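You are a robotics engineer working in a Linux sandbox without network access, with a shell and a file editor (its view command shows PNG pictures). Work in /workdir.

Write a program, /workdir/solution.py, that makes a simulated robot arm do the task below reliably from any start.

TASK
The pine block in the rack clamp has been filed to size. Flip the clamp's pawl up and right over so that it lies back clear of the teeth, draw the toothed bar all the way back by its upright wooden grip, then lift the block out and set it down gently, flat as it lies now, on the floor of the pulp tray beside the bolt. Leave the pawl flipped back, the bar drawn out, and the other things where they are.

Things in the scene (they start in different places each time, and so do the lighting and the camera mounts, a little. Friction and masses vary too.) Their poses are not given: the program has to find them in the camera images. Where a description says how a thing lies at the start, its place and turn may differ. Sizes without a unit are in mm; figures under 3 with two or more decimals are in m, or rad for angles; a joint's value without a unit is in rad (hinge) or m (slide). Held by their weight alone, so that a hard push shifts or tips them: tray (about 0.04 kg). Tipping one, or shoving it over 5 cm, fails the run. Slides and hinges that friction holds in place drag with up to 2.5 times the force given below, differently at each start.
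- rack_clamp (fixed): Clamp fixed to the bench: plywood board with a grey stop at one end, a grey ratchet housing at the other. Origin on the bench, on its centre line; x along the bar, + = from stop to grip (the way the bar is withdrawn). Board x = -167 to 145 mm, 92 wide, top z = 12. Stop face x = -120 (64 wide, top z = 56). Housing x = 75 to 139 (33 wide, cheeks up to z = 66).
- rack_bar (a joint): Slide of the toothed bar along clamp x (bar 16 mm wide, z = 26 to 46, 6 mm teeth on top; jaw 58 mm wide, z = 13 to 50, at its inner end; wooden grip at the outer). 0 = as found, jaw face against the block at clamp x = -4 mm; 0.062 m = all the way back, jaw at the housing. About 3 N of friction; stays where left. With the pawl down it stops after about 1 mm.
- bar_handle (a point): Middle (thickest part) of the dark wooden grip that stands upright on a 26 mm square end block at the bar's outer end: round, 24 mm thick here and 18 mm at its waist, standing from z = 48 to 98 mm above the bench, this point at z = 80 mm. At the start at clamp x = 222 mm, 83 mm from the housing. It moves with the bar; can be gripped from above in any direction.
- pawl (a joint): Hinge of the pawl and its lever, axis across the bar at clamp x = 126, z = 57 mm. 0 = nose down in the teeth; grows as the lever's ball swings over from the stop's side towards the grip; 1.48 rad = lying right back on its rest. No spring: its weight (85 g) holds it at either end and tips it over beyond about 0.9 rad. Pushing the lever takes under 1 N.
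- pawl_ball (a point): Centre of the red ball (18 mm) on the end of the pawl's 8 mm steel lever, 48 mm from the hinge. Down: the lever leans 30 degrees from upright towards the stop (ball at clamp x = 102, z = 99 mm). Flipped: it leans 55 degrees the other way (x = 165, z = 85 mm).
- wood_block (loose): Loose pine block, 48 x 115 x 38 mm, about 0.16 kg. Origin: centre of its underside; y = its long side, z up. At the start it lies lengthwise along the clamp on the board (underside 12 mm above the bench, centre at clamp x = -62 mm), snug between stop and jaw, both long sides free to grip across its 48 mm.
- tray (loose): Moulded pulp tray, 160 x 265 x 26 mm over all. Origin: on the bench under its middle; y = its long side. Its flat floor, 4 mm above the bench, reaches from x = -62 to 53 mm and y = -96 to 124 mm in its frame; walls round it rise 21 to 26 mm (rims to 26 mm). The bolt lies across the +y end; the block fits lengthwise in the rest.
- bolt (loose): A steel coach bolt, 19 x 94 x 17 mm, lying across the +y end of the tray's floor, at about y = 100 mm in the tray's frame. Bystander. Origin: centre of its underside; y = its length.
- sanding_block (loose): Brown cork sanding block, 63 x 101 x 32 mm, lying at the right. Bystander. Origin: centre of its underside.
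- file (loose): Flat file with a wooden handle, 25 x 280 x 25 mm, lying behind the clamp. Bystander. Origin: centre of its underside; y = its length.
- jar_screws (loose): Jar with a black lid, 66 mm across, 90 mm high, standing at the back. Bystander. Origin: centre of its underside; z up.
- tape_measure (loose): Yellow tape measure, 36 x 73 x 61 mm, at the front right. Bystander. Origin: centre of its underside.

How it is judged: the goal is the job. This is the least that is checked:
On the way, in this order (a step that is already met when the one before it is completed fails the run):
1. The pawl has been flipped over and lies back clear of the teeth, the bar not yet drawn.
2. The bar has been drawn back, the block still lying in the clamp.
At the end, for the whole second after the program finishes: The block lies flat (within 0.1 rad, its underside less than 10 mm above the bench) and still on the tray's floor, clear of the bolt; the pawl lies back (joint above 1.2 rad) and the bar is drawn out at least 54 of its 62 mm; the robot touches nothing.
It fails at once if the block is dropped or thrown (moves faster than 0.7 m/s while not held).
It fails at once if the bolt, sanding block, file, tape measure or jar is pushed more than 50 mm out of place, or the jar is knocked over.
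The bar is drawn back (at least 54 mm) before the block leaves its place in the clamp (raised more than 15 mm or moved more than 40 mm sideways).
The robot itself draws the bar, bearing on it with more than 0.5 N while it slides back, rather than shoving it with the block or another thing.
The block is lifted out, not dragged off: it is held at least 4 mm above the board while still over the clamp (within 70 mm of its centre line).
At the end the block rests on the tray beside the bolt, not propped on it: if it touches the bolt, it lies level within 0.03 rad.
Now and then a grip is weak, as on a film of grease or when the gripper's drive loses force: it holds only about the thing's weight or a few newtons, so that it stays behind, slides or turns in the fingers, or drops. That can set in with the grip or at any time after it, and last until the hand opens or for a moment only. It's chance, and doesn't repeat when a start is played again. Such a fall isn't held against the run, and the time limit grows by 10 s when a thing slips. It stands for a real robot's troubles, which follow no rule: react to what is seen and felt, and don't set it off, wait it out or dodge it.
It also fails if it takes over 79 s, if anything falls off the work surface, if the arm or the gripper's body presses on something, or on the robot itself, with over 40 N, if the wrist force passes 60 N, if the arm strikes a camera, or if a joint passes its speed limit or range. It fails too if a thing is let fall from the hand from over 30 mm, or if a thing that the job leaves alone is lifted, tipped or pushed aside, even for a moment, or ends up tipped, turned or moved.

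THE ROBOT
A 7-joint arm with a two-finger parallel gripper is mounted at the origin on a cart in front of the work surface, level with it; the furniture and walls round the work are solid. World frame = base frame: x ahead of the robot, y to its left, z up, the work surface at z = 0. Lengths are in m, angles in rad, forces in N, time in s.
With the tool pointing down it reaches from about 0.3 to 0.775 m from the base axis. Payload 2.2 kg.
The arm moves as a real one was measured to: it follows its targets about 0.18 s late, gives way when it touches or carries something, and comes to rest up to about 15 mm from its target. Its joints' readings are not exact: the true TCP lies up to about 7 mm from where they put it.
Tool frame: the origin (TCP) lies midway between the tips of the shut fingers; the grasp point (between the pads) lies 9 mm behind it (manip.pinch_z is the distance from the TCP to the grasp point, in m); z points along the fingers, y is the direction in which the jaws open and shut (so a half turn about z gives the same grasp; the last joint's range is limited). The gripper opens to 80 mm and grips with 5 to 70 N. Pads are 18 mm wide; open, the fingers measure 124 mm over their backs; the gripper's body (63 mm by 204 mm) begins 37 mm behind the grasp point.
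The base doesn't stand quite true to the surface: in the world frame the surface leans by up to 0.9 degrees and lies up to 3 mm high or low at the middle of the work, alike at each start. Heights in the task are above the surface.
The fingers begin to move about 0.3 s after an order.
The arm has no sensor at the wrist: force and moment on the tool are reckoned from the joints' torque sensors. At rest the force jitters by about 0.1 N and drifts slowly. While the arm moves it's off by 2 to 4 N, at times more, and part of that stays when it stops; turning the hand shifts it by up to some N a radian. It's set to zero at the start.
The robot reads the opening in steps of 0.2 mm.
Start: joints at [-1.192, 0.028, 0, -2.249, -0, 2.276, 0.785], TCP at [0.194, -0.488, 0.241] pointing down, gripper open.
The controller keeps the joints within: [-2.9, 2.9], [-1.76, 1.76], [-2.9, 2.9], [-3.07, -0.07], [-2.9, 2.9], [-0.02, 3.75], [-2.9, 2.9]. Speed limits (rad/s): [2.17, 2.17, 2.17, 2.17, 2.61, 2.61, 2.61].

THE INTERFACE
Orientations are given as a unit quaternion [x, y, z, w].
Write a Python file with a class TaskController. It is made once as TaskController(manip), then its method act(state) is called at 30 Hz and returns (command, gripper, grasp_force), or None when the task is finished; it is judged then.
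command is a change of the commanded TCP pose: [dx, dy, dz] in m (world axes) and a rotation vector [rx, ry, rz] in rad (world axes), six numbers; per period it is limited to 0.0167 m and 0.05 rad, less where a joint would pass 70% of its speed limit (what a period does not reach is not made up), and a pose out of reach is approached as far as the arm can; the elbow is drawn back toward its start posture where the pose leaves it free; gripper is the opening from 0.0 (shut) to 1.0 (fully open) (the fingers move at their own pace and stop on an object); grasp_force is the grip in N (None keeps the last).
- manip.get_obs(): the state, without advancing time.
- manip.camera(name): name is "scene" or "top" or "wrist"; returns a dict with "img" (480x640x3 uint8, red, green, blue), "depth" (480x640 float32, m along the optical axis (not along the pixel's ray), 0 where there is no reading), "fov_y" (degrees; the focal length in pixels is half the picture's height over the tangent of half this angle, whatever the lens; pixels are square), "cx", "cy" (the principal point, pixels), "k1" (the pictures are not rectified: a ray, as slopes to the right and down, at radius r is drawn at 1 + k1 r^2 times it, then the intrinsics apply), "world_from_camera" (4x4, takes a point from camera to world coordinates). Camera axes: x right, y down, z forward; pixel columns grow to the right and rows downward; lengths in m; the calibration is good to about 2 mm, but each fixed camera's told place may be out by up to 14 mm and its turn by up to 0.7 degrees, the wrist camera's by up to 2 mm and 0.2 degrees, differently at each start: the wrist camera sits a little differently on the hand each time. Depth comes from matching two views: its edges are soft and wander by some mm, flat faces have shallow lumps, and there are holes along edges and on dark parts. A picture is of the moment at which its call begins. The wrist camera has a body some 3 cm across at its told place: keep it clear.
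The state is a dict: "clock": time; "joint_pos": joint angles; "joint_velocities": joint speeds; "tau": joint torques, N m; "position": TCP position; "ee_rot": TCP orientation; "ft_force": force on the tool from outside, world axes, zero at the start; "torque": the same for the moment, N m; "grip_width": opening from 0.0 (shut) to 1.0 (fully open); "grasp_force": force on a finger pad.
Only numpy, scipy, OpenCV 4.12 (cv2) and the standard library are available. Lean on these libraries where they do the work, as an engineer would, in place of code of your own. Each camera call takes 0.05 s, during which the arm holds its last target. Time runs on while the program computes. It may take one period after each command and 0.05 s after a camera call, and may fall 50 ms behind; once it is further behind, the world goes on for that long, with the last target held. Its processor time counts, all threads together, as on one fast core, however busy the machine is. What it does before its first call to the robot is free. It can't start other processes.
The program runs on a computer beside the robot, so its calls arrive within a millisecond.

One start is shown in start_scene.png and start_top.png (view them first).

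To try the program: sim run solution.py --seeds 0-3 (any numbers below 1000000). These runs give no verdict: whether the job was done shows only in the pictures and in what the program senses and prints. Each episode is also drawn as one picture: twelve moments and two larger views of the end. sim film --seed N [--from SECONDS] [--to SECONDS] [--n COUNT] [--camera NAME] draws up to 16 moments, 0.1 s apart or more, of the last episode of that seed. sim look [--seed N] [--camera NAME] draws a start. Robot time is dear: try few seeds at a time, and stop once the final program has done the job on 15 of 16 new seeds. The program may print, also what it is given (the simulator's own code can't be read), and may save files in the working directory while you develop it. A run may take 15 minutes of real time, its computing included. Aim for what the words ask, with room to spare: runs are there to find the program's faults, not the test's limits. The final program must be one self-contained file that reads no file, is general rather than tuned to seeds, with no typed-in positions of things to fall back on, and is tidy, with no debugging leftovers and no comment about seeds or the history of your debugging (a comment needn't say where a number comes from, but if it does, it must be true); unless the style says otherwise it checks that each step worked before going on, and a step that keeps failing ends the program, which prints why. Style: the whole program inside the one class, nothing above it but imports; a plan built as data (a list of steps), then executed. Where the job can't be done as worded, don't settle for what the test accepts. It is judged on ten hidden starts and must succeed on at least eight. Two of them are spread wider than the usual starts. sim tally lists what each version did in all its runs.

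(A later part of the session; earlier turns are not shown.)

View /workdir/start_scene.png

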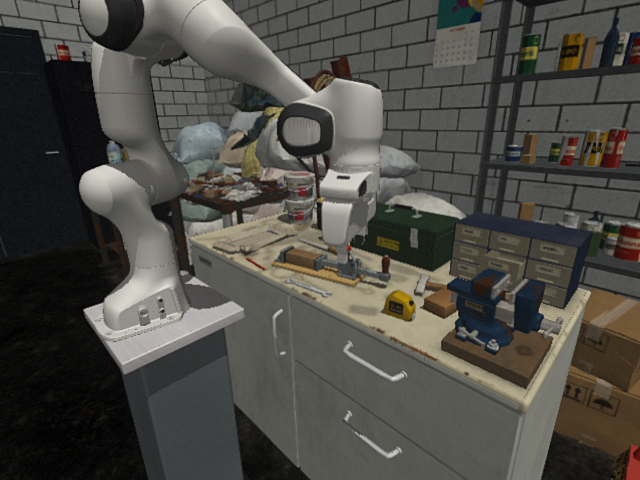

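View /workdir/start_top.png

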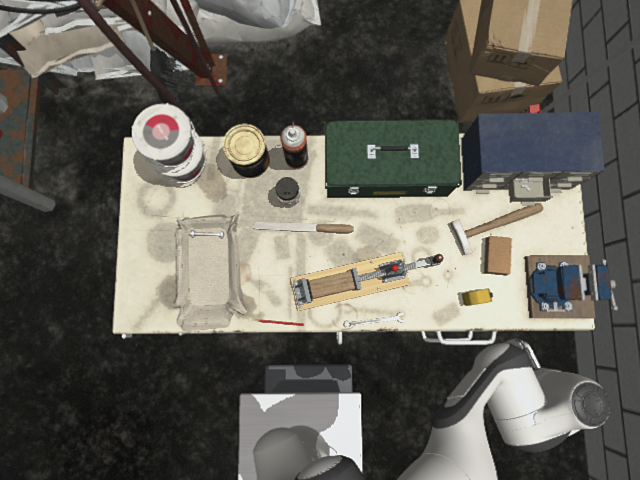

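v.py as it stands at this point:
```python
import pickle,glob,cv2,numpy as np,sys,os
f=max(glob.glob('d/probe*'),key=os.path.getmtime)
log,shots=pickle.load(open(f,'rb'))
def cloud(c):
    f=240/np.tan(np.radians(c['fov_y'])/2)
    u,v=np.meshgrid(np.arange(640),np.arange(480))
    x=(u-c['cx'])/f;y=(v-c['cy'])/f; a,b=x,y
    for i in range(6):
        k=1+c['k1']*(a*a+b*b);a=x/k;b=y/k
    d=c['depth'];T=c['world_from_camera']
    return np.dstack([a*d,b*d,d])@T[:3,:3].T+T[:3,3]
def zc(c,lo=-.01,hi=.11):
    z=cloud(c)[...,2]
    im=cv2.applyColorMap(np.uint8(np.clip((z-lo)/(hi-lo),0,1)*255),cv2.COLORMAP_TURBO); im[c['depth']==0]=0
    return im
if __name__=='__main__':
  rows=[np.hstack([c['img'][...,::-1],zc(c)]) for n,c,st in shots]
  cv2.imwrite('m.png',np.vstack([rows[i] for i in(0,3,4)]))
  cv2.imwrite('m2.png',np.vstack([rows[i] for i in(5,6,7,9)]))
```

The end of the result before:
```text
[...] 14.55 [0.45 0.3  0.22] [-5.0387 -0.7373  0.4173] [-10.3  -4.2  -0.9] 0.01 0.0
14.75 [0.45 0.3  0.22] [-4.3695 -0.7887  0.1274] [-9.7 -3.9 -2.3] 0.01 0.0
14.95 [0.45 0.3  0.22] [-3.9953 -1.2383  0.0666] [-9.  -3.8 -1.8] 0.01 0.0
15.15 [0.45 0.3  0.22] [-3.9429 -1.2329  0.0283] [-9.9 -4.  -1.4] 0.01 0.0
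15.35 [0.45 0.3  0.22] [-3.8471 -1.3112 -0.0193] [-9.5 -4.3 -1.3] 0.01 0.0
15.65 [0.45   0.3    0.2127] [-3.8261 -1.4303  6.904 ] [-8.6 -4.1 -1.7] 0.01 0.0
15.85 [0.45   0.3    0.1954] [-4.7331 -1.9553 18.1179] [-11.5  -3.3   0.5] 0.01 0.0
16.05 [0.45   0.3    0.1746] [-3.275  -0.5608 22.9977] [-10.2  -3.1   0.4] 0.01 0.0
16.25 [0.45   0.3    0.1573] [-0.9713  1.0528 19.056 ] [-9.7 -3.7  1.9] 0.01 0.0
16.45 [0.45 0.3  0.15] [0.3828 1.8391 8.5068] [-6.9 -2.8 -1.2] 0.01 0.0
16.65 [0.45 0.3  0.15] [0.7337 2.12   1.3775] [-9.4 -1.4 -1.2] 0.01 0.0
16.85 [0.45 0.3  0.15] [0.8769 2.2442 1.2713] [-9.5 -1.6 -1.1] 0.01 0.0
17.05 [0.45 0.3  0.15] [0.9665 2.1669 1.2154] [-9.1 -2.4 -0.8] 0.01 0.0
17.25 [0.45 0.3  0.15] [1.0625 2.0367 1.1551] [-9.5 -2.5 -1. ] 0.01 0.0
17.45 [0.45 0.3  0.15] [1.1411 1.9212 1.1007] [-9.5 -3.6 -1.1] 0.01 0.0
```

```bash
cd /workdir; cat > a.py <<'E'
from v import *
np.set_printoptions(suppress=True,precision=3,linewidth=200)
c=shots[0][1];P=cloud(c)
for n,(u,v) in dict(box_fl=(335,182),box_fr=(455,182),box_top=(395,150),drawer=(490,168),drawer2=(530,190),jar=(292,172),bucket=(160,125),bucketlow=(185,178),vice=(545,285),tray=(192,247),edge=(300,325),spray=(295,130)).items(): print(n,P[v,u])
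for i,uv in((3,(160,50)),(3,(330,60)),(3,(150,200)),(6,(150,120)),(7,(300,60)),(4,(20,150)),(4,(190,200))):
    u,v=uv;print(i,uv,shots[i][1]['img'][v-4:v+4,u-4:u+4].mean((0,1)))
print(np.__version__, shots[5][1]['depth'][shots[5][1]['depth']>0].min())
from scipy.spatial.transform import Rotation as R
n,c,st=shots[7];P=cloud(c)[c['depth']>0];L=(P-st['position'])@R.from_quat(st['ee_rot']).as_matrix()
for z in np.arange(0,-.04,-.005):
    F=L[(L[:,2]<z)&(L[:,2]>z-.005)]
    if len(F):print(round(z,3),np.percentile(F[:,0],[50,98]),np.percentile(F[:,1],[1,99]))
E
python3 a.py
```

```text
box_fl [ 0.684 -0.092  0.147]
box_fr [ 0.682 -0.391  0.155]
box_top [ 0.765 -0.244  0.154]
drawer [ 0.707 -0.467  0.19 ]
drawer2 [ 0.682 -0.612  0.074]
jar [0.725 0.017 0.095]
bucket [0.801 0.325 0.226]
bucketlow [0.732 0.316 0.01 ]
vice [ 0.427 -0.603  0.141]
tray [0.54  0.291 0.008]
edge [ 0.33  -0.003  0.002]
spray [0.799 0.007 0.202]
3 (160, 50) [187.438 158.781 118.938]
3 (330, 60) [245.953 226.906 161.203]
3 (150, 200) [226.422 224.281 203.328]
6 (150, 120) [84.5   71.203 53.219]
7 (300, 60) [215.062 209.328 190.531]
4 (20, 150) [98.469 88.312 71.812]
4 (190, 200) [118.047 124.953 128.312]
2.3.5 0.07636749
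0.0 [0.006 0.007] [-0.029  0.028]
-0.005 [0.008 0.008] [-0.017  0.014]
-0.01 [0.008 0.009] [-0.016  0.014]
-0.015 [0.005 0.008] [-0.014  0.014]
-0.02 [0.007 0.009] [-0.02   0.019]
-0.025 [0.008 0.009] [-0.021  0.021]
-0.03 [0.009 0.01 ] [-0.022  0.022]
```

```bash
cd /workdir; cat > solution.py <<'E'
from collections import Counter, deque

import cv2
import numpy as np
from scipy import ndimage
from scipy.spatial.transform import Rotation


class TaskController:
    """Flips the clamp's pawl, draws its bar and moves the block to the tray.

    The top camera finds the clamp and the tray roughly. Whatever is touched is
    first measured with the wrist camera from close by, against the bench plane
    in the same picture, so that the arm's own errors largely cancel.

    Poses are 4x4 matrices, lengths are in m. The steps of the plan are
    generators that yield one arm command per control period.
    """

    class Fault(Exception):
        """A step did not have the effect it should have."""

    # Arm and gripper.
    RATE = 30
    LAG_PERIODS = 6
    SERVO_GAIN = 0.08
    MAX_OPENING = 0.080
    FINGER_THICKNESS = 0.015
    GRIP_FORCE = 40.0
    BUMP_FORCE = 18.0
    LEAN = 0.26  # keeps the hand away from the tall things behind the clamp

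    # Clamp, in its own frame.
    HINGE_X, HINGE_Z = 0.126, 0.057
    LEVER_DOWN = np.radians(-30)
    BALL_RADIUS = 0.009
    BALL_DOWN_X = 0.102
    HANDLE_X, HANDLE_Z, HANDLE_TOP = 0.222, 0.080, 0.098
    STROKE = 0.062
    STOP_TOP = 0.056
    CLAMP_BOXES = (  # x from, x to, half width, top
        (-0.167, 0.145, 0.046, 0.012),
        (0.000, 0.235, 0.008, 0.046),
        (-0.120, -0.004, 0.024, 0.050),
        (-0.004, 0.010, 0.029, 0.050),
        (-0.135, -0.120, 0.032, 0.056),
        (0.075, 0.139, 0.017, 0.066),
        (0.093, 0.111, 0.009, 0.105),
        (0.210, 0.234, 0.012, 0.098),
    )

    # The block's frame: middle of its top face, x along its length, z up.
    BLOCK_LENGTH, BLOCK_WIDTH, BLOCK_HEIGHT = 0.115, 0.048, 0.038
    BLOCK_IN_CLAMP = (-0.062, 0.0, 0.050)
    GRIP_DEPTH = 0.029

    # Tray, in its own frame.
    FLOOR_X, FLOOR_Y, FLOOR_Z = (-0.062, 0.053), (-0.096, 0.124), 0.004
    BOLT_Y = 0.100
    SPOT = (-0.0045, -0.005)

    TRIES = 4

    def __init__(self, manip):
        self.manip = manip
        self.plan = [
            # name, action, the step to go back to if it fails
            ("survey bench", self.survey_bench, "survey bench"),
            ("measure tray", self.measure_tray, "measure tray"),
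            ("measure clamp", self.measure_clamp, "measure clamp"),
            ("flip pawl", self.flip_pawl, "flip pawl"),
            ("check pawl", self.check_pawl, "flip pawl"),
            ("draw bar", self.draw_bar, "check pawl"),
            ("check bar", self.check_bar, "check pawl"),
            ("find block", self.find_block, "find block"),
            ("grip block", self.grip_block, "find block"),
            ("lift block", self.lift_block, "find block"),
            ("carry block", self.carry_block, "find block"),
            ("set block down", self.set_block_down, "find block"),
            ("check block", self.check_block, "find block"),
        ]
        self.program = self.execute()
        self.state = None
        self.goal = None
        self.past_goals = deque(maxlen=self.LAG_PERIODS)
        self.forces = deque(maxlen=4)
        self.opening = self.MAX_OPENING
        self.rays = {}
        self.clamp = self.tray = self.block = self.handle = None
        self.surroundings = None
        self.grasp = None
        self.held = None  # the block's pose in the tool frame, while it is held

    def act(self, state):
        self.state = state
        self.forces.append(np.array(state["ft_force"]))
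        if self.goal is None:
            self.goal = self.tool()
        command = next(self.program, None)
        if command is None:
            return None
        return command, self.opening / self.MAX_OPENING, self.GRIP_FORCE

    def execute(self):
        names = [name for name, _, _ in self.plan]
        failures = Counter()
        index = 0
        while index < len(self.plan):
            name, action, fallback = self.plan[index]
            try:
                yield from action()
                index += 1
            except self.Fault as fault:
                failures[name] += 1
                print(f"{self.state['clock']:.1f} s: '{name}' failed: {fault}")
                yield from self.back_off()
                if failures[name] == self.TRIES:
                    print(f"Giving up: '{name}' failed {self.TRIES} times.")
                    return
                index = names.index(fallback)
        print(f"{self.state['clock']:.1f} s: done.")

    def require(self, condition, complaint):
        if not condition:
            raise self.Fault(complaint)

    # ------------------------------------------------------------------ steps

    def survey_bench(self):
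        yield from self.wait(0.1)
        points, _, bench = self.look("top")
        yaws = np.radians(np.arange(0, 360, 5))
        area = bench @ self.pose(0.55), (0.30, 0.75), 0.005
        self.clamp, misfit = self.match(points, self.clamp_model, yaws, *area)
        self.require(misfit < 0.016, "no clamp in the top picture")
        self.tray, misfit = self.match(points, self.tray_model, yaws, *area)
        self.require(misfit < 0.008, "no tray in the top picture")
        self.block = self.clamp @ self.pose(*self.BLOCK_IN_CLAMP)

    def measure_tray(self):
        over = self.hand(self.tray @ self.pose(z=0.27, yaw=np.pi / 2))
        yield from self.move(over @ self.pose(0.05), speed=0.4, tolerance=0.01)
        points, _, bench = self.look()
        turns = np.radians(np.arange(-9, 10, 1.5))
        self.tray, misfit = self.match(
            points, self.tray_model, np.r_[turns, turns + np.pi],
            self.onto(bench, self.tray), (0.15, 0.20), 0.0025)
        self.require(misfit < 0.007, "the tray is not where the top camera saw it")

    def measure_clamp(self):
        """The ball and the grip, both as found, give the clamp's axis."""
        ball, handle, bench = yield from self.inspect_clamp()
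        axis = self.local(bench, handle) - self.local(bench, ball)
        self.require(
            abs(np.hypot(*axis[:2]) - (self.HANDLE_X - self.BALL_DOWN_X)) < 0.008,
            "the ball and the grip are not the right distance apart")
        x, y, _ = self.local(bench, ball)
        self.clamp = (bench @ self.pose(x, y, yaw=np.arctan2(axis[1], axis[0]))
                      @ self.pose(-self.BALL_DOWN_X))
        self.block = self.clamp @ self.pose(*self.BLOCK_IN_CLAMP)

    def flip_pawl(self):
        """Sweeps the ball past its tipping point with the back of a shut finger."""
        start = self.BALL_DOWN_X - self.BALL_RADIUS - self.FINGER_THICKNESS - 0.012
        end = self.HINGE_X + 0.023 - self.FINGER_THICKNESS
        self.opening = 0.0
        yield from self.move(self.at_clamp(start, 0.130), tolerance=0.003)
        yield from self.fingers(0.0)
        yield from self.approach(self.at_clamp(start, 0.091))
        yield from self.approach(self.at_clamp(end, 0.091), speed=0.05)
        yield from self.move(self.at_clamp(end - 0.008, 0.135), tolerance=None)

    def check_pawl(self):
        ball, self.handle, _ = yield from self.inspect_clamp()
        self.require(self.pawl_angle(ball) > 1.3, "the pawl does not lie back")

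    def draw_bar(self):
        """Grips with the jaws along the bar, so that a finger bears on the grip."""
        x, y, _ = self.local(self.clamp, self.handle)
        gap = 0.042
        self.opening = gap
        yield from self.move(self.at_clamp(x, 0.125, y))
        yield from self.fingers(gap)
        z = self.HANDLE_Z - self.manip.pinch_z
        yield from self.approach(self.at_clamp(x, z, y))
        yield from self.fingers(0.0)
        self.require(0.017 < self.width() < 0.030, "the fingers missed the grip")
        beyond = self.at_clamp(self.HANDLE_X + self.STROKE + 0.012, z, y)
        yield from self.push(beyond, speed=0.04, limit=22.0)
        yield from self.relax()
        yield from self.fingers(gap)
        yield from self.rise(0.130)

    def check_bar(self):
        ball, handle, _ = yield from self.inspect_clamp()
        drawn = self.local(self.clamp, handle)[0] - self.HANDLE_X
        self.require(self.pawl_angle(ball) > 1.3, "the pawl has fallen back")
        self.require(drawn > self.STROKE - 0.004,
                     f"the bar is out by only {drawn * 1000:.0f} mm")

    def find_block(self):
        yield from self.search_block()

    def grip_block(self):
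        self.grasp, gap = self.choose_grasp()
        self.opening = gap
        yield from self.move(self.grasp @ self.pose(z=-0.050), tolerance=0.003)
        yield from self.fingers(gap)
        yield from self.approach(self.grasp)
        yield from self.fingers(0.0)
        self.require(self.holding(), "the fingers missed the block")
        self.held = np.linalg.inv(self.tool()) @ self.block

    def lift_block(self):
        """Lifts a little and sees whether the block came along before going on."""
        before = self.held = self.measure_held()
        yield from self.move(self.pose(z=0.018) @ self.goal, speed=0.06, tolerance=0.004)
        self.held = self.measure_held()
        slid = np.linalg.norm(self.held[:3, 3] - before[:3, 3])
        turned = np.linalg.norm(self.held[:3, 2] - before[:3, 2])
        self.require(slid < 0.004 and turned < 0.06, "the block slips in the fingers")

    def carry_block(self):
        """Carries the block just high enough to clear the clamp's stop."""
        height = self.STOP_TOP + 0.016 + self.BLOCK_HEIGHT
        x, y, z = self.local(self.clamp, (self.goal @ self.held)[:3, 3])
        yield from self.move(self.pose(z=max(height - z, 0.0)) @ self.goal,
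                             speed=0.15, tolerance=None)
        yield from self.move(self.at_tray(height - self.BLOCK_HEIGHT), tolerance=None)
        yield from self.move(self.at_tray(0.035), speed=0.15, tolerance=0.003)

    def set_block_down(self):
        self.held = self.measure_held()
        yield from self.approach(self.at_tray(self.FLOOR_Z + 0.008))
        self.held = self.measure_held()
        landed = yield from self.push(self.at_tray(self.FLOOR_Z - 0.015),
                                      speed=0.02, limit=5.0)
        self.require(landed, "the block did not meet the tray's floor")
        yield from self.let_go()
        yield from self.rise(0.090)

    def check_block(self):
        yield from self.search_block()
        block = np.linalg.inv(self.tray) @ self.block
        self.require(np.hypot(*block[:2, 2]) < 0.05
                     and abs(block[2, 3] - self.FLOOR_Z - self.BLOCK_HEIGHT) < 0.005,
                     "the block does not lie flat on the tray's floor")
        reach = np.abs(block[:2, :2]) @ (self.BLOCK_LENGTH / 2, self.BLOCK_WIDTH / 2)
        self.require(np.all(block[:2, 3] - reach > (self.FLOOR_X[0], self.FLOOR_Y[0]))
                     and np.all(block[:2, 3] + reach < (self.FLOOR_X[1], self.BOLT_Y - 0.015)),
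                     "the block is not on the free part of the tray's floor")

    def back_off(self):
        """After a fault: puts down what is still held, lets go and rises."""
        yield from self.relax()
        if self.held is not None:
            self.block = self.tool() @ self.held
            if self.holding():
                self.held = None
                floor = self.pose(z=-self.goal[2, 3]) @ self.goal
                yield from self.push(floor, speed=0.03, limit=5.0)
        yield from self.let_go()
        yield from self.rise(0.140)

    # -------------------------------------------------------- parts of steps

    def at_clamp(self, x, z, y=0.0):
        """Tool pose at a point of the clamp's frame, the jaws along the bar."""
        upright = self.hand(self.clamp @ self.pose(x, y, z, yaw=np.pi / 2))
        return upright @ self.pose(pitch=self.LEAN)

    def at_tray(self, z):
        """Tool pose that holds the block level over its spot, its underside at z."""
        top = self.tray @ self.pose(*self.SPOT, z + self.BLOCK_HEIGHT, yaw=np.pi / 2)
        options = [top @ self.pose(yaw=yaw) @ np.linalg.inv(self.held) for yaw in (0, np.pi)]
        return max(options, key=self.wrist_comfort)

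    def inspect_clamp(self):
        """Looks down on the pawl and the grip; returns both places and the bench."""
        view = self.at_clamp(0.195, 0.200) @ self.pose(-0.02)
        yield from self.move(view, speed=0.35, tolerance=0.005)
        points, colours, bench = self.look()
        inside = self.local(self.onto(bench, self.clamp), points)
        x, y, z = inside.T
        near = (np.abs(y) < 0.06) & (x > 0.04) & (x < 0.33) & (z > 0.07) & (z < 0.12)
        red = colours[:, 0] > 2.6 * colours[:, 1:].max(axis=1)
        ball = points[near & red & (x < self.HANDLE_X - 0.02)]
        self.require(len(ball) > 100, "the pawl's ball is not in sight")
        ball = np.median(ball, axis=0)
        sight = ball - self.eye
        ball += 0.7 * self.BALL_RADIUS * sight / np.linalg.norm(sight)
        crown = points[near & (z > self.HANDLE_TOP - 0.008)
                       & (np.linalg.norm(points - ball, axis=1) > 0.03)]
        self.require(len(crown) > 50, "the bar's grip is not in sight")
        return ball, np.median(crown, axis=0), bench

    def pawl_angle(self, ball):
        x, _, z = self.local(self.clamp, ball)
        return np.arctan2(x - self.HINGE_X, z - self.HINGE_Z) - self.LEVER_DOWN

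    def search_block(self):
        """Looks for the block where it was last known, then from higher up."""
        self.opening = self.MAX_OPENING
        for height in (0.15, 0.30):
            spot = self.onto(self.clamp, self.block) @ self.pose(z=height)
            yield from self.move(self.hand(spot), tolerance=0.005)
            points, colours, bench = self.look()
            block = self.detect_block(points, colours, bench)
            if block is not None:
                self.block, self.surroundings = block, points
                return
        raise self.Fault("the block is not in sight")

    def choose_grasp(self):
        """The grasp nearest the block's middle that leaves room for both fingers."""
        x, y, z = self.local(self.block, self.surroundings).T
        gap = 0.068
        beside = ((np.abs(y) > gap / 2 - 0.003) & (z < 0.06)
                  & (np.abs(y) < gap / 2 + self.FINGER_THICKNESS + 0.003))
        options = []
        for shift in np.linspace(-0.03, 0.03, 13):
            below = z[beside & (np.abs(x - shift) < 0.013)]
            room = -np.percentile(below, 98) - 0.004 if len(below) else self.GRIP_DEPTH
            depth = min(room, self.GRIP_DEPTH)
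            options.append((depth - 0.4 * abs(shift), shift, depth))
        _, shift, depth = max(options)
        self.require(depth > 0.008, "there is no room for the fingers beside the block")
        return self.hand(self.block @ self.pose(shift, 0.0, -depth)), gap

    def let_go(self):
        self.held = None
        yield from self.fingers(min(self.width() + 0.018, self.MAX_OPENING))

    # ----------------------------------------------------------------- motion

    def tool(self):
        pose = np.eye(4)
        pose[:3, :3] = Rotation.from_quat(self.state["ee_rot"]).as_matrix()
        pose[:3, 3] = self.state["position"]
        return pose

    def width(self):
        return self.state["grip_width"] * self.MAX_OPENING

    def holding(self):
        return abs(self.width() - self.BLOCK_WIDTH) < 0.006

    def force(self):
        return np.mean(self.forces, axis=0)

    def step_to(self, goal, servo=(1, 1, 1)):
        """The command for one period. It also integrates the arm's tracking error,
        with the position's part weighted by the 3x3 matrix or diagonal `servo`."""
        if self.held is not None:
            self.require(self.holding(), "the block has slipped out of the fingers")
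        self.past_goals.append(self.goal)
        command = self.difference(goal, self.goal)
        error = self.difference(self.past_goals[0], self.tool())
        servo = np.diag(servo) if np.ndim(servo) == 1 else servo
        command[:3] += self.SERVO_GAIN * servo @ np.clip(error[:3], -0.004, 0.004)
        if servo.any():
            command[3:] += self.SERVO_GAIN * np.clip(error[3:], -0.015, 0.015)
        self.goal = goal
        return command

    def wait(self, seconds):
        for _ in range(round(seconds * self.RATE)):
            yield self.step_to(self.goal, servo=(0, 0, 0))

    def path(self, goal, speed, smooth=True):
        """Poses, one per period, along the straight way to the goal."""
        start, change = self.goal, self.difference(goal, self.goal)
        seconds = max(np.linalg.norm(change[:3]) / speed, np.linalg.norm(change[3:]) / 1.1)
        seconds = max(seconds * np.pi / 2, 0.4) if smooth else seconds
        for share in np.linspace(0, 1, int(seconds * self.RATE) + 2)[1:]:
            share = (1 - np.cos(np.pi * share)) / 2 if smooth else share
            pose = np.eye(4)
            pose[:3, :3] = Rotation.from_rotvec(share * change[3:]).as_matrix() @ start[:3, :3]
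            pose[:3, 3] = start[:3, 3] + share * change[:3]
            yield pose

    def settle(self, tolerance):
        """Holds the goal until the arm has come to rest on it, for 1.5 s at most."""
        calm = 0
        for _ in range(round(1.5 * self.RATE)):
            error = self.difference(self.goal, self.tool())
            close = (np.linalg.norm(error[:3]) < tolerance
                     and np.linalg.norm(error[3:]) < 0.005 + 4 * tolerance
                     and np.abs(self.state["joint_velocities"]).max() < 0.04)
            calm = calm + 1 if close else 0
            if calm == 3:
                return
            yield self.goal

    def move(self, goal, speed=0.25, tolerance=0.0015, guarded=False):
        baseline = self.force()
        for poses in (self.path(goal, speed), self.settle(tolerance) if tolerance else ()):
            for pose in poses:
                if guarded:
                    self.require(np.linalg.norm(self.force() - baseline) < self.BUMP_FORCE,
                                 "the hand bumped into something")
                yield self.step_to(pose)

    def approach(self, goal, speed=0.08):
        yield from self.move(goal, speed, guarded=True)

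    def rise(self, height):
        lift = max(height - self.goal[2, 3], 0.0)
        yield from self.move(self.pose(z=lift) @ self.goal, speed=0.15, tolerance=None)

    def push(self, goal, speed, limit):
        """Moves towards the goal until a force of `limit` resists; says if one did."""
        way = goal[:3, 3] - self.goal[:3, 3]
        way /= np.linalg.norm(way)
        across = np.eye(3) - np.outer(way, way)
        baseline = self.force()
        for pose in [*self.path(goal, speed, smooth=False), *[goal] * 2 * self.LAG_PERIODS]:
            if (baseline - self.force()) @ way > limit:
                return True
            yield self.step_to(pose, servo=across)
        return False

    def relax(self):
        """Takes the goal back to where the arm is, so that it stops pressing."""
        held, self.held = self.held, None
        for pose in self.path(self.tool(), speed=0.2, smooth=False):
            yield self.step_to(pose, servo=(0, 0, 0))
        self.held = held

    def fingers(self, opening):
        """Orders an opening and waits until the fingers reach it or stop on something."""
        self.opening = opening
        widths = deque(maxlen=5)
        for period in range(2 * self.RATE):
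            widths.append(self.width())
            stopped = period > 0.6 * self.RATE and np.ptp(widths) < 0.0005
            if stopped or abs(self.width() - opening) < 0.0015:
                return
            yield self.step_to(self.goal, servo=(0, 0, 0))

    # ------------------------------------------------------------- perception

    def cloud(self, name):
        """World points and colours of a camera's pixels that have a depth."""
        shot = self.manip.camera(name)
        stride = 2 if name == "wrist" else 1
        depth = shot["depth"][::stride, ::stride]
        if name not in self.rays:
            focal = shot["depth"].shape[0] / 2 / np.tan(np.radians(shot["fov_y"]) / 2)
            lens = np.array([[focal, 0, shot["cx"]], [0, focal, shot["cy"]], [0, 0, 1]])
            rows, columns = np.indices(depth.shape) * float(stride)
            slopes = cv2.undistortPoints(np.dstack([columns, rows]).reshape(-1, 1, 2),
                                         lens, np.array([shot["k1"], 0, 0, 0]))
            self.rays[name] = np.dstack([slopes.reshape(*depth.shape, 2), np.ones(depth.shape)])
        valid = depth > 0
        camera = np.array(shot["world_from_camera"])
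        self.eye = camera[:3, 3]
        points = (self.rays[name][valid] * depth[valid, None]) @ camera[:3, :3].T + self.eye
        return points, shot["img"][::stride, ::stride][valid].astype(float)

    def look(self, name="wrist"):
        """Points, colours and a frame that lies in the bench's surface."""
        points, colours = self.cloud(name)
        low = points[(np.abs(points[:, 2]) < 0.035) & (points[:, 0] > 0.25)]
        self.require(len(low) > 1000, "the bench is not in sight")
        centre, normal = self.fit_plane(low, 0.0015 if name == "wrist" else 0.003, max_tilt=0.1)
        origin = np.array([0.0, 0.0, centre @ normal / normal[2]])
        return points, colours, self.frame(origin, normal, np.array([1.0, 0.0, 0.0]))

    def fit_plane(self, points, tolerance, max_tilt):
        """Centre and upward normal of the best supported plane within a tilt."""
        random = np.random.default_rng(0)
        sample = points[random.integers(len(points), size=1200)]
        a, b, c = sample.reshape(3, -1, 3)
        normals = np.cross(b - a, c - a)
        normals /= np.linalg.norm(normals, axis=1, keepdims=True) + 1e-12
        distances = sample @ normals.T - np.sum(a * normals, axis=1)
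        support = np.sum(np.abs(distances) < tolerance, axis=0)
        best = np.argmax(support * (np.abs(normals[:, 2]) > np.cos(max_tilt)))
        centre, normal = a[best], normals[best]
        for _ in range(3):
            inliers = points[np.abs((points - centre) @ normal) < tolerance]
            centre = inliers.mean(axis=0)
            normal = np.linalg.eigh(np.cov(inliers.T))[1][:, 0]
        return centre, normal * np.sign(normal[2])

    def match(self, points, model, yaws, frame, half_size, cell):
        """Fits a model of heights to the area round a frame on the bench.
        Returns the model's pose and the root mean square misfit."""
        inside = self.local(frame, points)
        shape = tuple(np.ceil(2 * np.array(half_size) / cell).astype(int))
        cells = np.floor((inside[:, :2] + half_size) / cell).astype(int)
        keep = np.all((cells >= 0) & (cells < shape), axis=1)
        flat = np.ravel_multi_index(cells[keep].T, shape)
        count = np.bincount(flat, minlength=np.prod(shape)).reshape(shape)
        total = np.bincount(flat, np.clip(inside[keep, 2], -0.03, 0.12), np.prod(shape))
        nearest = ndimage.distance_transform_edt(
            count == 0, return_distances=False, return_indices=True)
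        heights = (total.reshape(shape) / np.maximum(count, 1))[tuple(nearest)]
        reach = int(0.25 / cell)
        heights = np.pad(heights, reach, mode="edge").astype(np.float32)
        u, v = (np.indices((2 * reach + 1,) * 2) - reach) * cell
        fits = []
        for yaw in yaws:
            cos, sin = np.cos(yaw), np.sin(yaw)
            template, mask = model(cos * u + sin * v, cos * v - sin * u)
            template = cv2.blur(template.astype(np.float32), (3, 3))
            cost = cv2.matchTemplate(heights, template, cv2.TM_SQDIFF, mask=mask.astype(np.uint8))
            lowest, _, (column, row), _ = cv2.minMaxLoc(cost)
            fits.append((lowest / mask.sum(), row, column, yaw))
        cost, row, column, yaw = min(fits)
        x, y = (np.array([row, column]) + 0.5) * cell - half_size
        return frame @ self.pose(x, y, yaw=yaw), np.sqrt(max(cost, 0.0))

    def clamp_model(self, x, y):
        """Heights of the clamp as found, and where they apply."""
        heights = np.zeros(x.shape)
        for low, high, half_width, top in self.CLAMP_BOXES:
            heights[(x > low) & (x < high) & (np.abs(y) < half_width)] = top
        return heights, (x > -0.175) & (x < 0.244) & (np.abs(y) < 0.05)

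    def tray_model(self, x, y):
        """Heights of the tray with the bolt in it, and where they apply."""
        up_wall = np.max([self.FLOOR_X[0] - x, x - self.FLOOR_X[1],
                          self.FLOOR_Y[0] - y, y - self.FLOOR_Y[1]], axis=0)
        heights = self.FLOOR_Z + np.clip(1.5 * up_wall, 0.0, 0.018)
        heights[(np.abs(y - self.BOLT_Y) < 0.006) & (np.abs(x) < 0.047)] = 0.015
        heights[(np.abs(x) > 0.078) | (np.abs(y) > 0.1325)] = 0.0
        return heights, (np.abs(x) < 0.095) & (np.abs(y) < 0.145)

    @staticmethod
    def wooden(colours):
        red, green, blue = colours.T
        return (red > 1.3 * blue) & (red > 1.08 * green) & (red < 2 * green)

    def detect_block(self, points, colours, bench):
        """The pose of the wooden face of the block's size, or None."""
        height = self.local(bench, points)[:, 2]
        wood = points[self.wooden(colours) & (height > 0.02) & (height < 0.11)]
        if len(wood) < 200:
            return None
        cells = ((wood[:, :2] - wood[:, :2].min(axis=0)) / 0.003).astype(int)
        occupied = np.zeros(cells.max(axis=0) + 1, bool)
        occupied[tuple(cells.T)] = True
        labels = ndimage.label(occupied)[0][tuple(cells.T)]
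        for label in np.flatnonzero(np.bincount(labels) > 200):
            patch = wood[labels == label]
            centre, normal = self.fit_plane(patch, 0.0015, max_tilt=0.75)
            plane = self.frame(centre, normal, np.array([1.0, 0.0, 0.0]))
            face = self.local(plane, patch)
            face = face[np.abs(face[:, 2]) < 0.002, :2]
            (x, y), size, angle = cv2.minAreaRect(face.astype(np.float32))
            width, length = sorted(size)
            if abs(length - self.BLOCK_LENGTH) < 0.012 and abs(width - self.BLOCK_WIDTH) < 0.006:
                return plane @ self.pose(x, y, yaw=np.radians(angle + 90 * (size[1] > size[0])))
        return None

    def measure_held(self):
        """The block's pose in the tool frame, from the end that the wrist camera sees."""
        points, colours = self.cloud("wrist")
        upright = self.pose(pitch=np.pi) @ self.pose(yaw=np.pi)
        inside = self.local(self.tool() @ upright, points)
        x, y, z = inside.T
        top = inside[self.wooden(colours) & (np.abs(y) < 0.016)
                     & (x > 0.012) & (x < 0.10) & (z > 0.0) & (z < 0.07)]
        self.require(len(top) > 200, "the block is not seen between the fingers")
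        centre, normal = self.fit_plane(top, 0.001, max_tilt=0.9)
        face = self.frame(centre * (1, 0, 1), normal * (1, 0, 1), np.array([1.0, 0.0, 0.0]))
        along, _, off = self.local(face, top).T
        end = np.percentile(along[np.abs(off) < 0.002], 99.5)
        return upright @ face @ self.pose(end - self.BLOCK_LENGTH / 2)

    # --------------------------------------------------------------- geometry

    @staticmethod
    def pose(x=0.0, y=0.0, z=0.0, yaw=0.0, pitch=0.0):
        pose = np.eye(4)
        pose[:3, :3] = Rotation.from_euler("ZY", [yaw, pitch]).as_matrix()
        pose[:3, 3] = x, y, z
        return pose

    @staticmethod
    def frame(origin, normal, ahead):
        """The frame with z along the normal and x as near to `ahead` as can be."""
        z = normal / np.linalg.norm(normal)
        y = np.cross(z, ahead)
        y /= np.linalg.norm(y)
        pose = np.eye(4)
        pose[:3] = np.column_stack([np.cross(y, z), y, z, origin])
        return pose

    @staticmethod
    def local(frame, points):
        return (points - frame[:3, 3]) @ frame[:3, :3]

    @staticmethod
    def difference(pose, start):
        turn = Rotation.from_matrix(pose[:3, :3] @ start[:3, :3].T)
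        return np.r_[pose[:3, 3] - start[:3, 3], turn.as_rotvec()]

    def onto(self, bench, pose):
        """The pose laid flat onto the bench's plane."""
        normal = bench[:3, 2]
        origin = pose[:3, 3] - self.local(bench, pose[:3, 3])[2] * normal
        return self.frame(origin, normal, pose[:3, 0])

    @staticmethod
    def wrist_comfort(pose):
        """Highest for the tool's heading at which the last joint is in mid range."""
        return pose[0, 0] + pose[1, 0]

    def hand(self, frame):
        """Tool pose pointing down the frame's z axis, the jaws along its y axis."""
        down = frame @ self.pose(pitch=np.pi)
        return max(down, down @ self.pose(yaw=np.pi), key=self.wrist_comfort)
E
cat > wrap.py <<'E'

import pickle, os, time
_B=TaskController
np.set_printoptions(suppress=True,precision=3,linewidth=200)
class TaskController(_B):
    VERB=True
    def __init__(s,manip):
        s.log=[];s.shots=[];s.cur=''
        class M:
            pinch_z=manip.pinch_z
            def camera(_,n):
                c=manip.camera(n); s.shots.append((s.cur,c,s.state)); return c
        super().__init__(M())
        def w(n,f):
            def g():
                s.cur=n; s.notes.append(f"[{s.state['clock']:.1f} {n}]")
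                yield from f()
            return g
        s.notes=[]
        s.plan=[(n,w(n,f),b) for n,f,b in s.plan]
    def act(s,st):
        r=super().act(st)
        s.log.append((s.cur,dict(st),s.goal.copy(),s.opening))
        if r is None or (st['clock']>77 and len(s.log)%60==0): 
            print(' '.join(s.notes))
            k=len(os.listdir('d'))
            fn='d/run_%03d_%d.pkl'%(k,os.getpid()); print(fn)
            pickle.dump((s.log,s.shots),open(fn,'wb'))
        return r
    def desc(s,T): return f"{(T[:3,3]*1e3).round(1)} yaw {np.degrees(np.arctan2(T[1,0],T[0,0])):.1f} n {T[:2,2]}"
    def match(s,*a):
        r=super().match(*a); s.notes.append(f"match {s.desc(r[0])} misfit {r[1]*1e3:.1f}\n"); return r
    def inspect_clamp(s):
        r=yield from super().inspect_clamp(); s.notes.append(f"ball {(s.local(s.clamp,r[0])*1e3).round(1)} a={s.pawl_angle(r[0]):.2f} handle {(s.local(s.clamp,r[1])*1e3).round(1)}\n"); return r
    def detect_block(s,*a):
        r=super().detect_block(*a)
        s.notes.append('block None\n' if r is None else 'block '+s.desc(np.linalg.inv(s.clamp if np.linalg.norm(r[:3,3]-s.tray[:3,3])>.13 else s.tray)@r)+'\n'); return r
    def measure_held(s):
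        r=super().measure_held(); s.notes.append(f"held {(r[:3,3]*1e3).round(1)} {r[0,2]:.3f} F{s.state['grasp_force']:.0f}\n"); return r
E
cat > dev.sh <<'E'
cat solution.py wrap.py $2 > dev.py; sim run dev.py --seeds $1
E
cat > off.py <<'E'
from v import *
import time
from solution import TaskController as T
class M:
    pinch_z=.0088
    def camera(s,n): return s.c
m=M();t=T(m);m.c=shots[0][1]
t0=time.time();p,_,b=t.look('top');print(b,time.time()-t0)
y=np.radians(np.arange(0,360,5));area=b@t.pose(.55),(.3,.75),.005
for mod in(t.clamp_model,t.tray_model):
    t0=time.time();print(t.match(p,mod,y,*area),time.time()-t0)
E
python3 off.py
```

```text
[[ 9.99987317e-01  0.00000000e+00 -5.03654152e-03  0.00000000e+00]
 [ 5.89361616e-05  9.99931533e-01  1.17015642e-02  0.00000000e+00]
 [ 5.03619668e-03 -1.17017127e-02  9.99918850e-01  5.46508215e-03]
 [ 0.00000000e+00  0.00000000e+00  0.00000000e+00  1.00000000e+00]] 0.07029080390930176
(array([[-0.25881576,  0.96591358, -0.00503654,  0.48749382],
       [-0.96587495, -0.2587444 ,  0.01170156, -0.05246767],
       [ 0.00999952,  0.00789322,  0.99991885,  0.00853457],
       [ 0.        ,  0.        ,  0.        ,  1.        ]]), np.float64(0.007769537696879501)) 0.2897980213165283
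(array([[-0.17364598,  0.98479526, -0.00503654,  0.53749318],
       [-0.98475056, -0.17357825,  0.01170156,  0.29751131],
       [ 0.01064941,  0.00699167,  0.99991885,  0.00469078],
       [ 0.        ,  0.        ,  0.        ,  1.        ]]), np.float64(0.006720324494710694)) 0.289475679397583
```

```bash
cd /workdir; cat >> off.py <<'E'
tr,_=t.match(p,t.tray_model,y,*area)
def ortho(p,F,cell=.001,h=.17):
    L=t.local(F,p);k=(abs(L[:,:2])<h).all(1);L=L[k];n=int(2*h/cell)+1
    from scipy.interpolate import griddata
    g=np.mgrid[:n,:n]*cell-h
    return griddata(L[:,:2],L[:,2],(g[0],g[1]),method='nearest'),g
col=lambda z:cv2.applyColorMap(np.uint8(np.clip((z+.005)/.035,0,1)*255),cv2.COLORMAP_TURBO)
a,g=ortho(p,tr);m.c=shots[7][1];t.rays={};p2,_,b2=t.look();a2,_=ortho(p2,t.onto(b2,tr))
cv2.imwrite('m.png',np.hstack([col(a),col(a2),col(t.tray_model(*g)[0])]))
print((a2[::4,140]*1e3).round()); print((a2[170,:200:3]*1e3).round())
E
python3 off.py | tail -12
```

View /workdir/m.png

```text
       [ 0.01064941,  0.00699167,  0.99991885,  0.00469078],
       [ 0.        ,  0.        ,  0.        ,  1.        ]]), np.float64(0.006720324494710694)) 0.2772793769836426
[-0.  0. -0.  0.  0. -0. -0. -0. -0. -1.  0.  1. -0.  0.  0. -0.  1. -0.
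  1.  1.  8. 19. 24. 24. 19. 18. 14.  9.  5.  2.  3.  3.  4.  3.  3.  3.
  3.  3.  3.  2.  4.  3.  4.  3.  4.  3.  3.  5.  4.  2.  2.  3.  3.  4.
  3.  3.  6.  9. 15. 19. 22. 23. 21. 13.  5.  0. -0. -1.  0.  1.  0. -0.
  0.  1. -0.  0. -0. -1.  1. -1.  1.  1.  1.  1. -0.  1.]
[ -0.   1.   1.  -2.   0.  -1.   1.   2.  10.  15.  17.  20.  20.  22.
  24.  25.  25.  25.  25.  23.  21.  20.  20.  18.  15. 203.  13. 222.
 228.   6.   7. 244.   4.   4.   4.   4.   3.   3.   3.   2.   3.   4.
   3.   3.   4.   4.   5.   3.   4.   3.   3.   4.   3.   4.   3.   2.
   3.   4.   4.   3.   2.   3.   4.   2.   3.   5.   3.]
```

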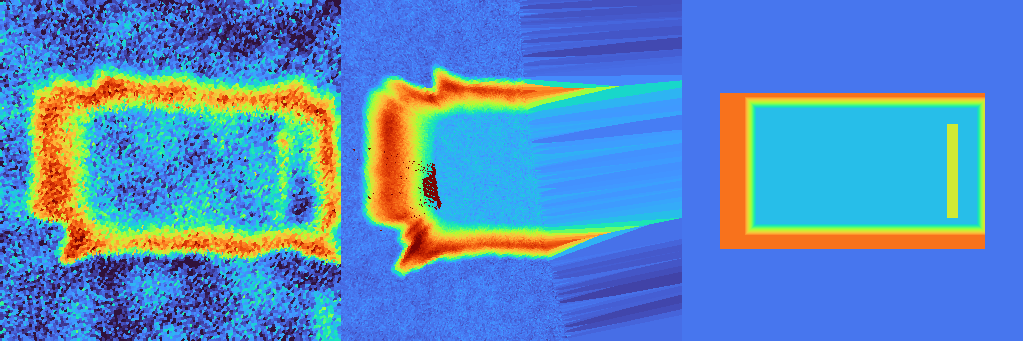

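```bash
cd /workdir; python3 - <<'E'
s=open('solution.py').read()
s=s.replace("""self.FLOOR_Y[0] - y, y - self.FLOOR_Y[1]], axis=0)""","""(self.FLOOR_Y[0] - y) / 2, y - self.FLOOR_Y[1]], axis=0)""")
s=s.replace("(np.abs(x) > 0.078) | (np.abs(y) > 0.1325)","(np.abs(x) > 0.080) | (np.abs(y) > 0.147)").replace("(np.abs(y) < 0.145)","(np.abs(y) < 0.160)")
open('solution.py','w').write(s)
E
python3 off.py | sed -n 9,12p; bash dev.sh 0
```

```text
(array([[-0.17364598,  0.98479526, -0.00503654,  0.55249299],
       [-0.98475056, -0.17357825,  0.01170156,  0.29251254],
       [ 0.01064941,  0.00699167,  0.99991885,  0.00482483],
       [ 0.        ,  0.        ,  0.        ,  1.        ]]), np.float64(0.005774888015569389)) 0.29092979431152344
seed 0: ran (14.27 s, 1.15 s of it while the program computed)
  peaks (forces smoothed over 0.04 s; joint_speed as a share of its limit): {'wrist_N': 2.85, 'joint_speed': 0.6}
  printed:
    5.8 s: 'measure tray' failed: the tray is not where the top camera saw it
    7.9 s: 'measure tray' failed: the tray is not where the top camera saw it
    10.2 s: 'measure tray' failed: the tray is not where the top camera saw it
    12.3 s: 'measure tray' failed: the tray is not where the top camera saw it
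    Giving up: 'measure tray' failed 4 times.
    [0.0 survey bench] match [487.5 -52.5   7.8] yaw -105.0 n [-0.007  0.012] misfit 7.8
     match [557.5 292.5   4.2] yaw -100.0 n [-0.007  0.012] misfit 6.2
     [0.1 measure tray] match [414.9 166.6  -1.2] yaw 87.5 n [-0.029  0.019] misfit 10.0
     [6.5 measure tray] match [542.  299.9   2.1] yaw -101.5 n [-0.025  0.018] misfit 8.4
     [8.5 measure tray] match [542.9 148.    3.5] yaw 78.5 n [-0.028  0.018] misfit 10.4
     [10.9 measure tray] match [552.8 290.1  -0.1] yaw -92.5 n [-0.025  0.022] misfit 9.3
    
    d/run_001_1143.pkl
seed 0 drawn, picture: /workdir/pics/film_2_0.png
1 run
```

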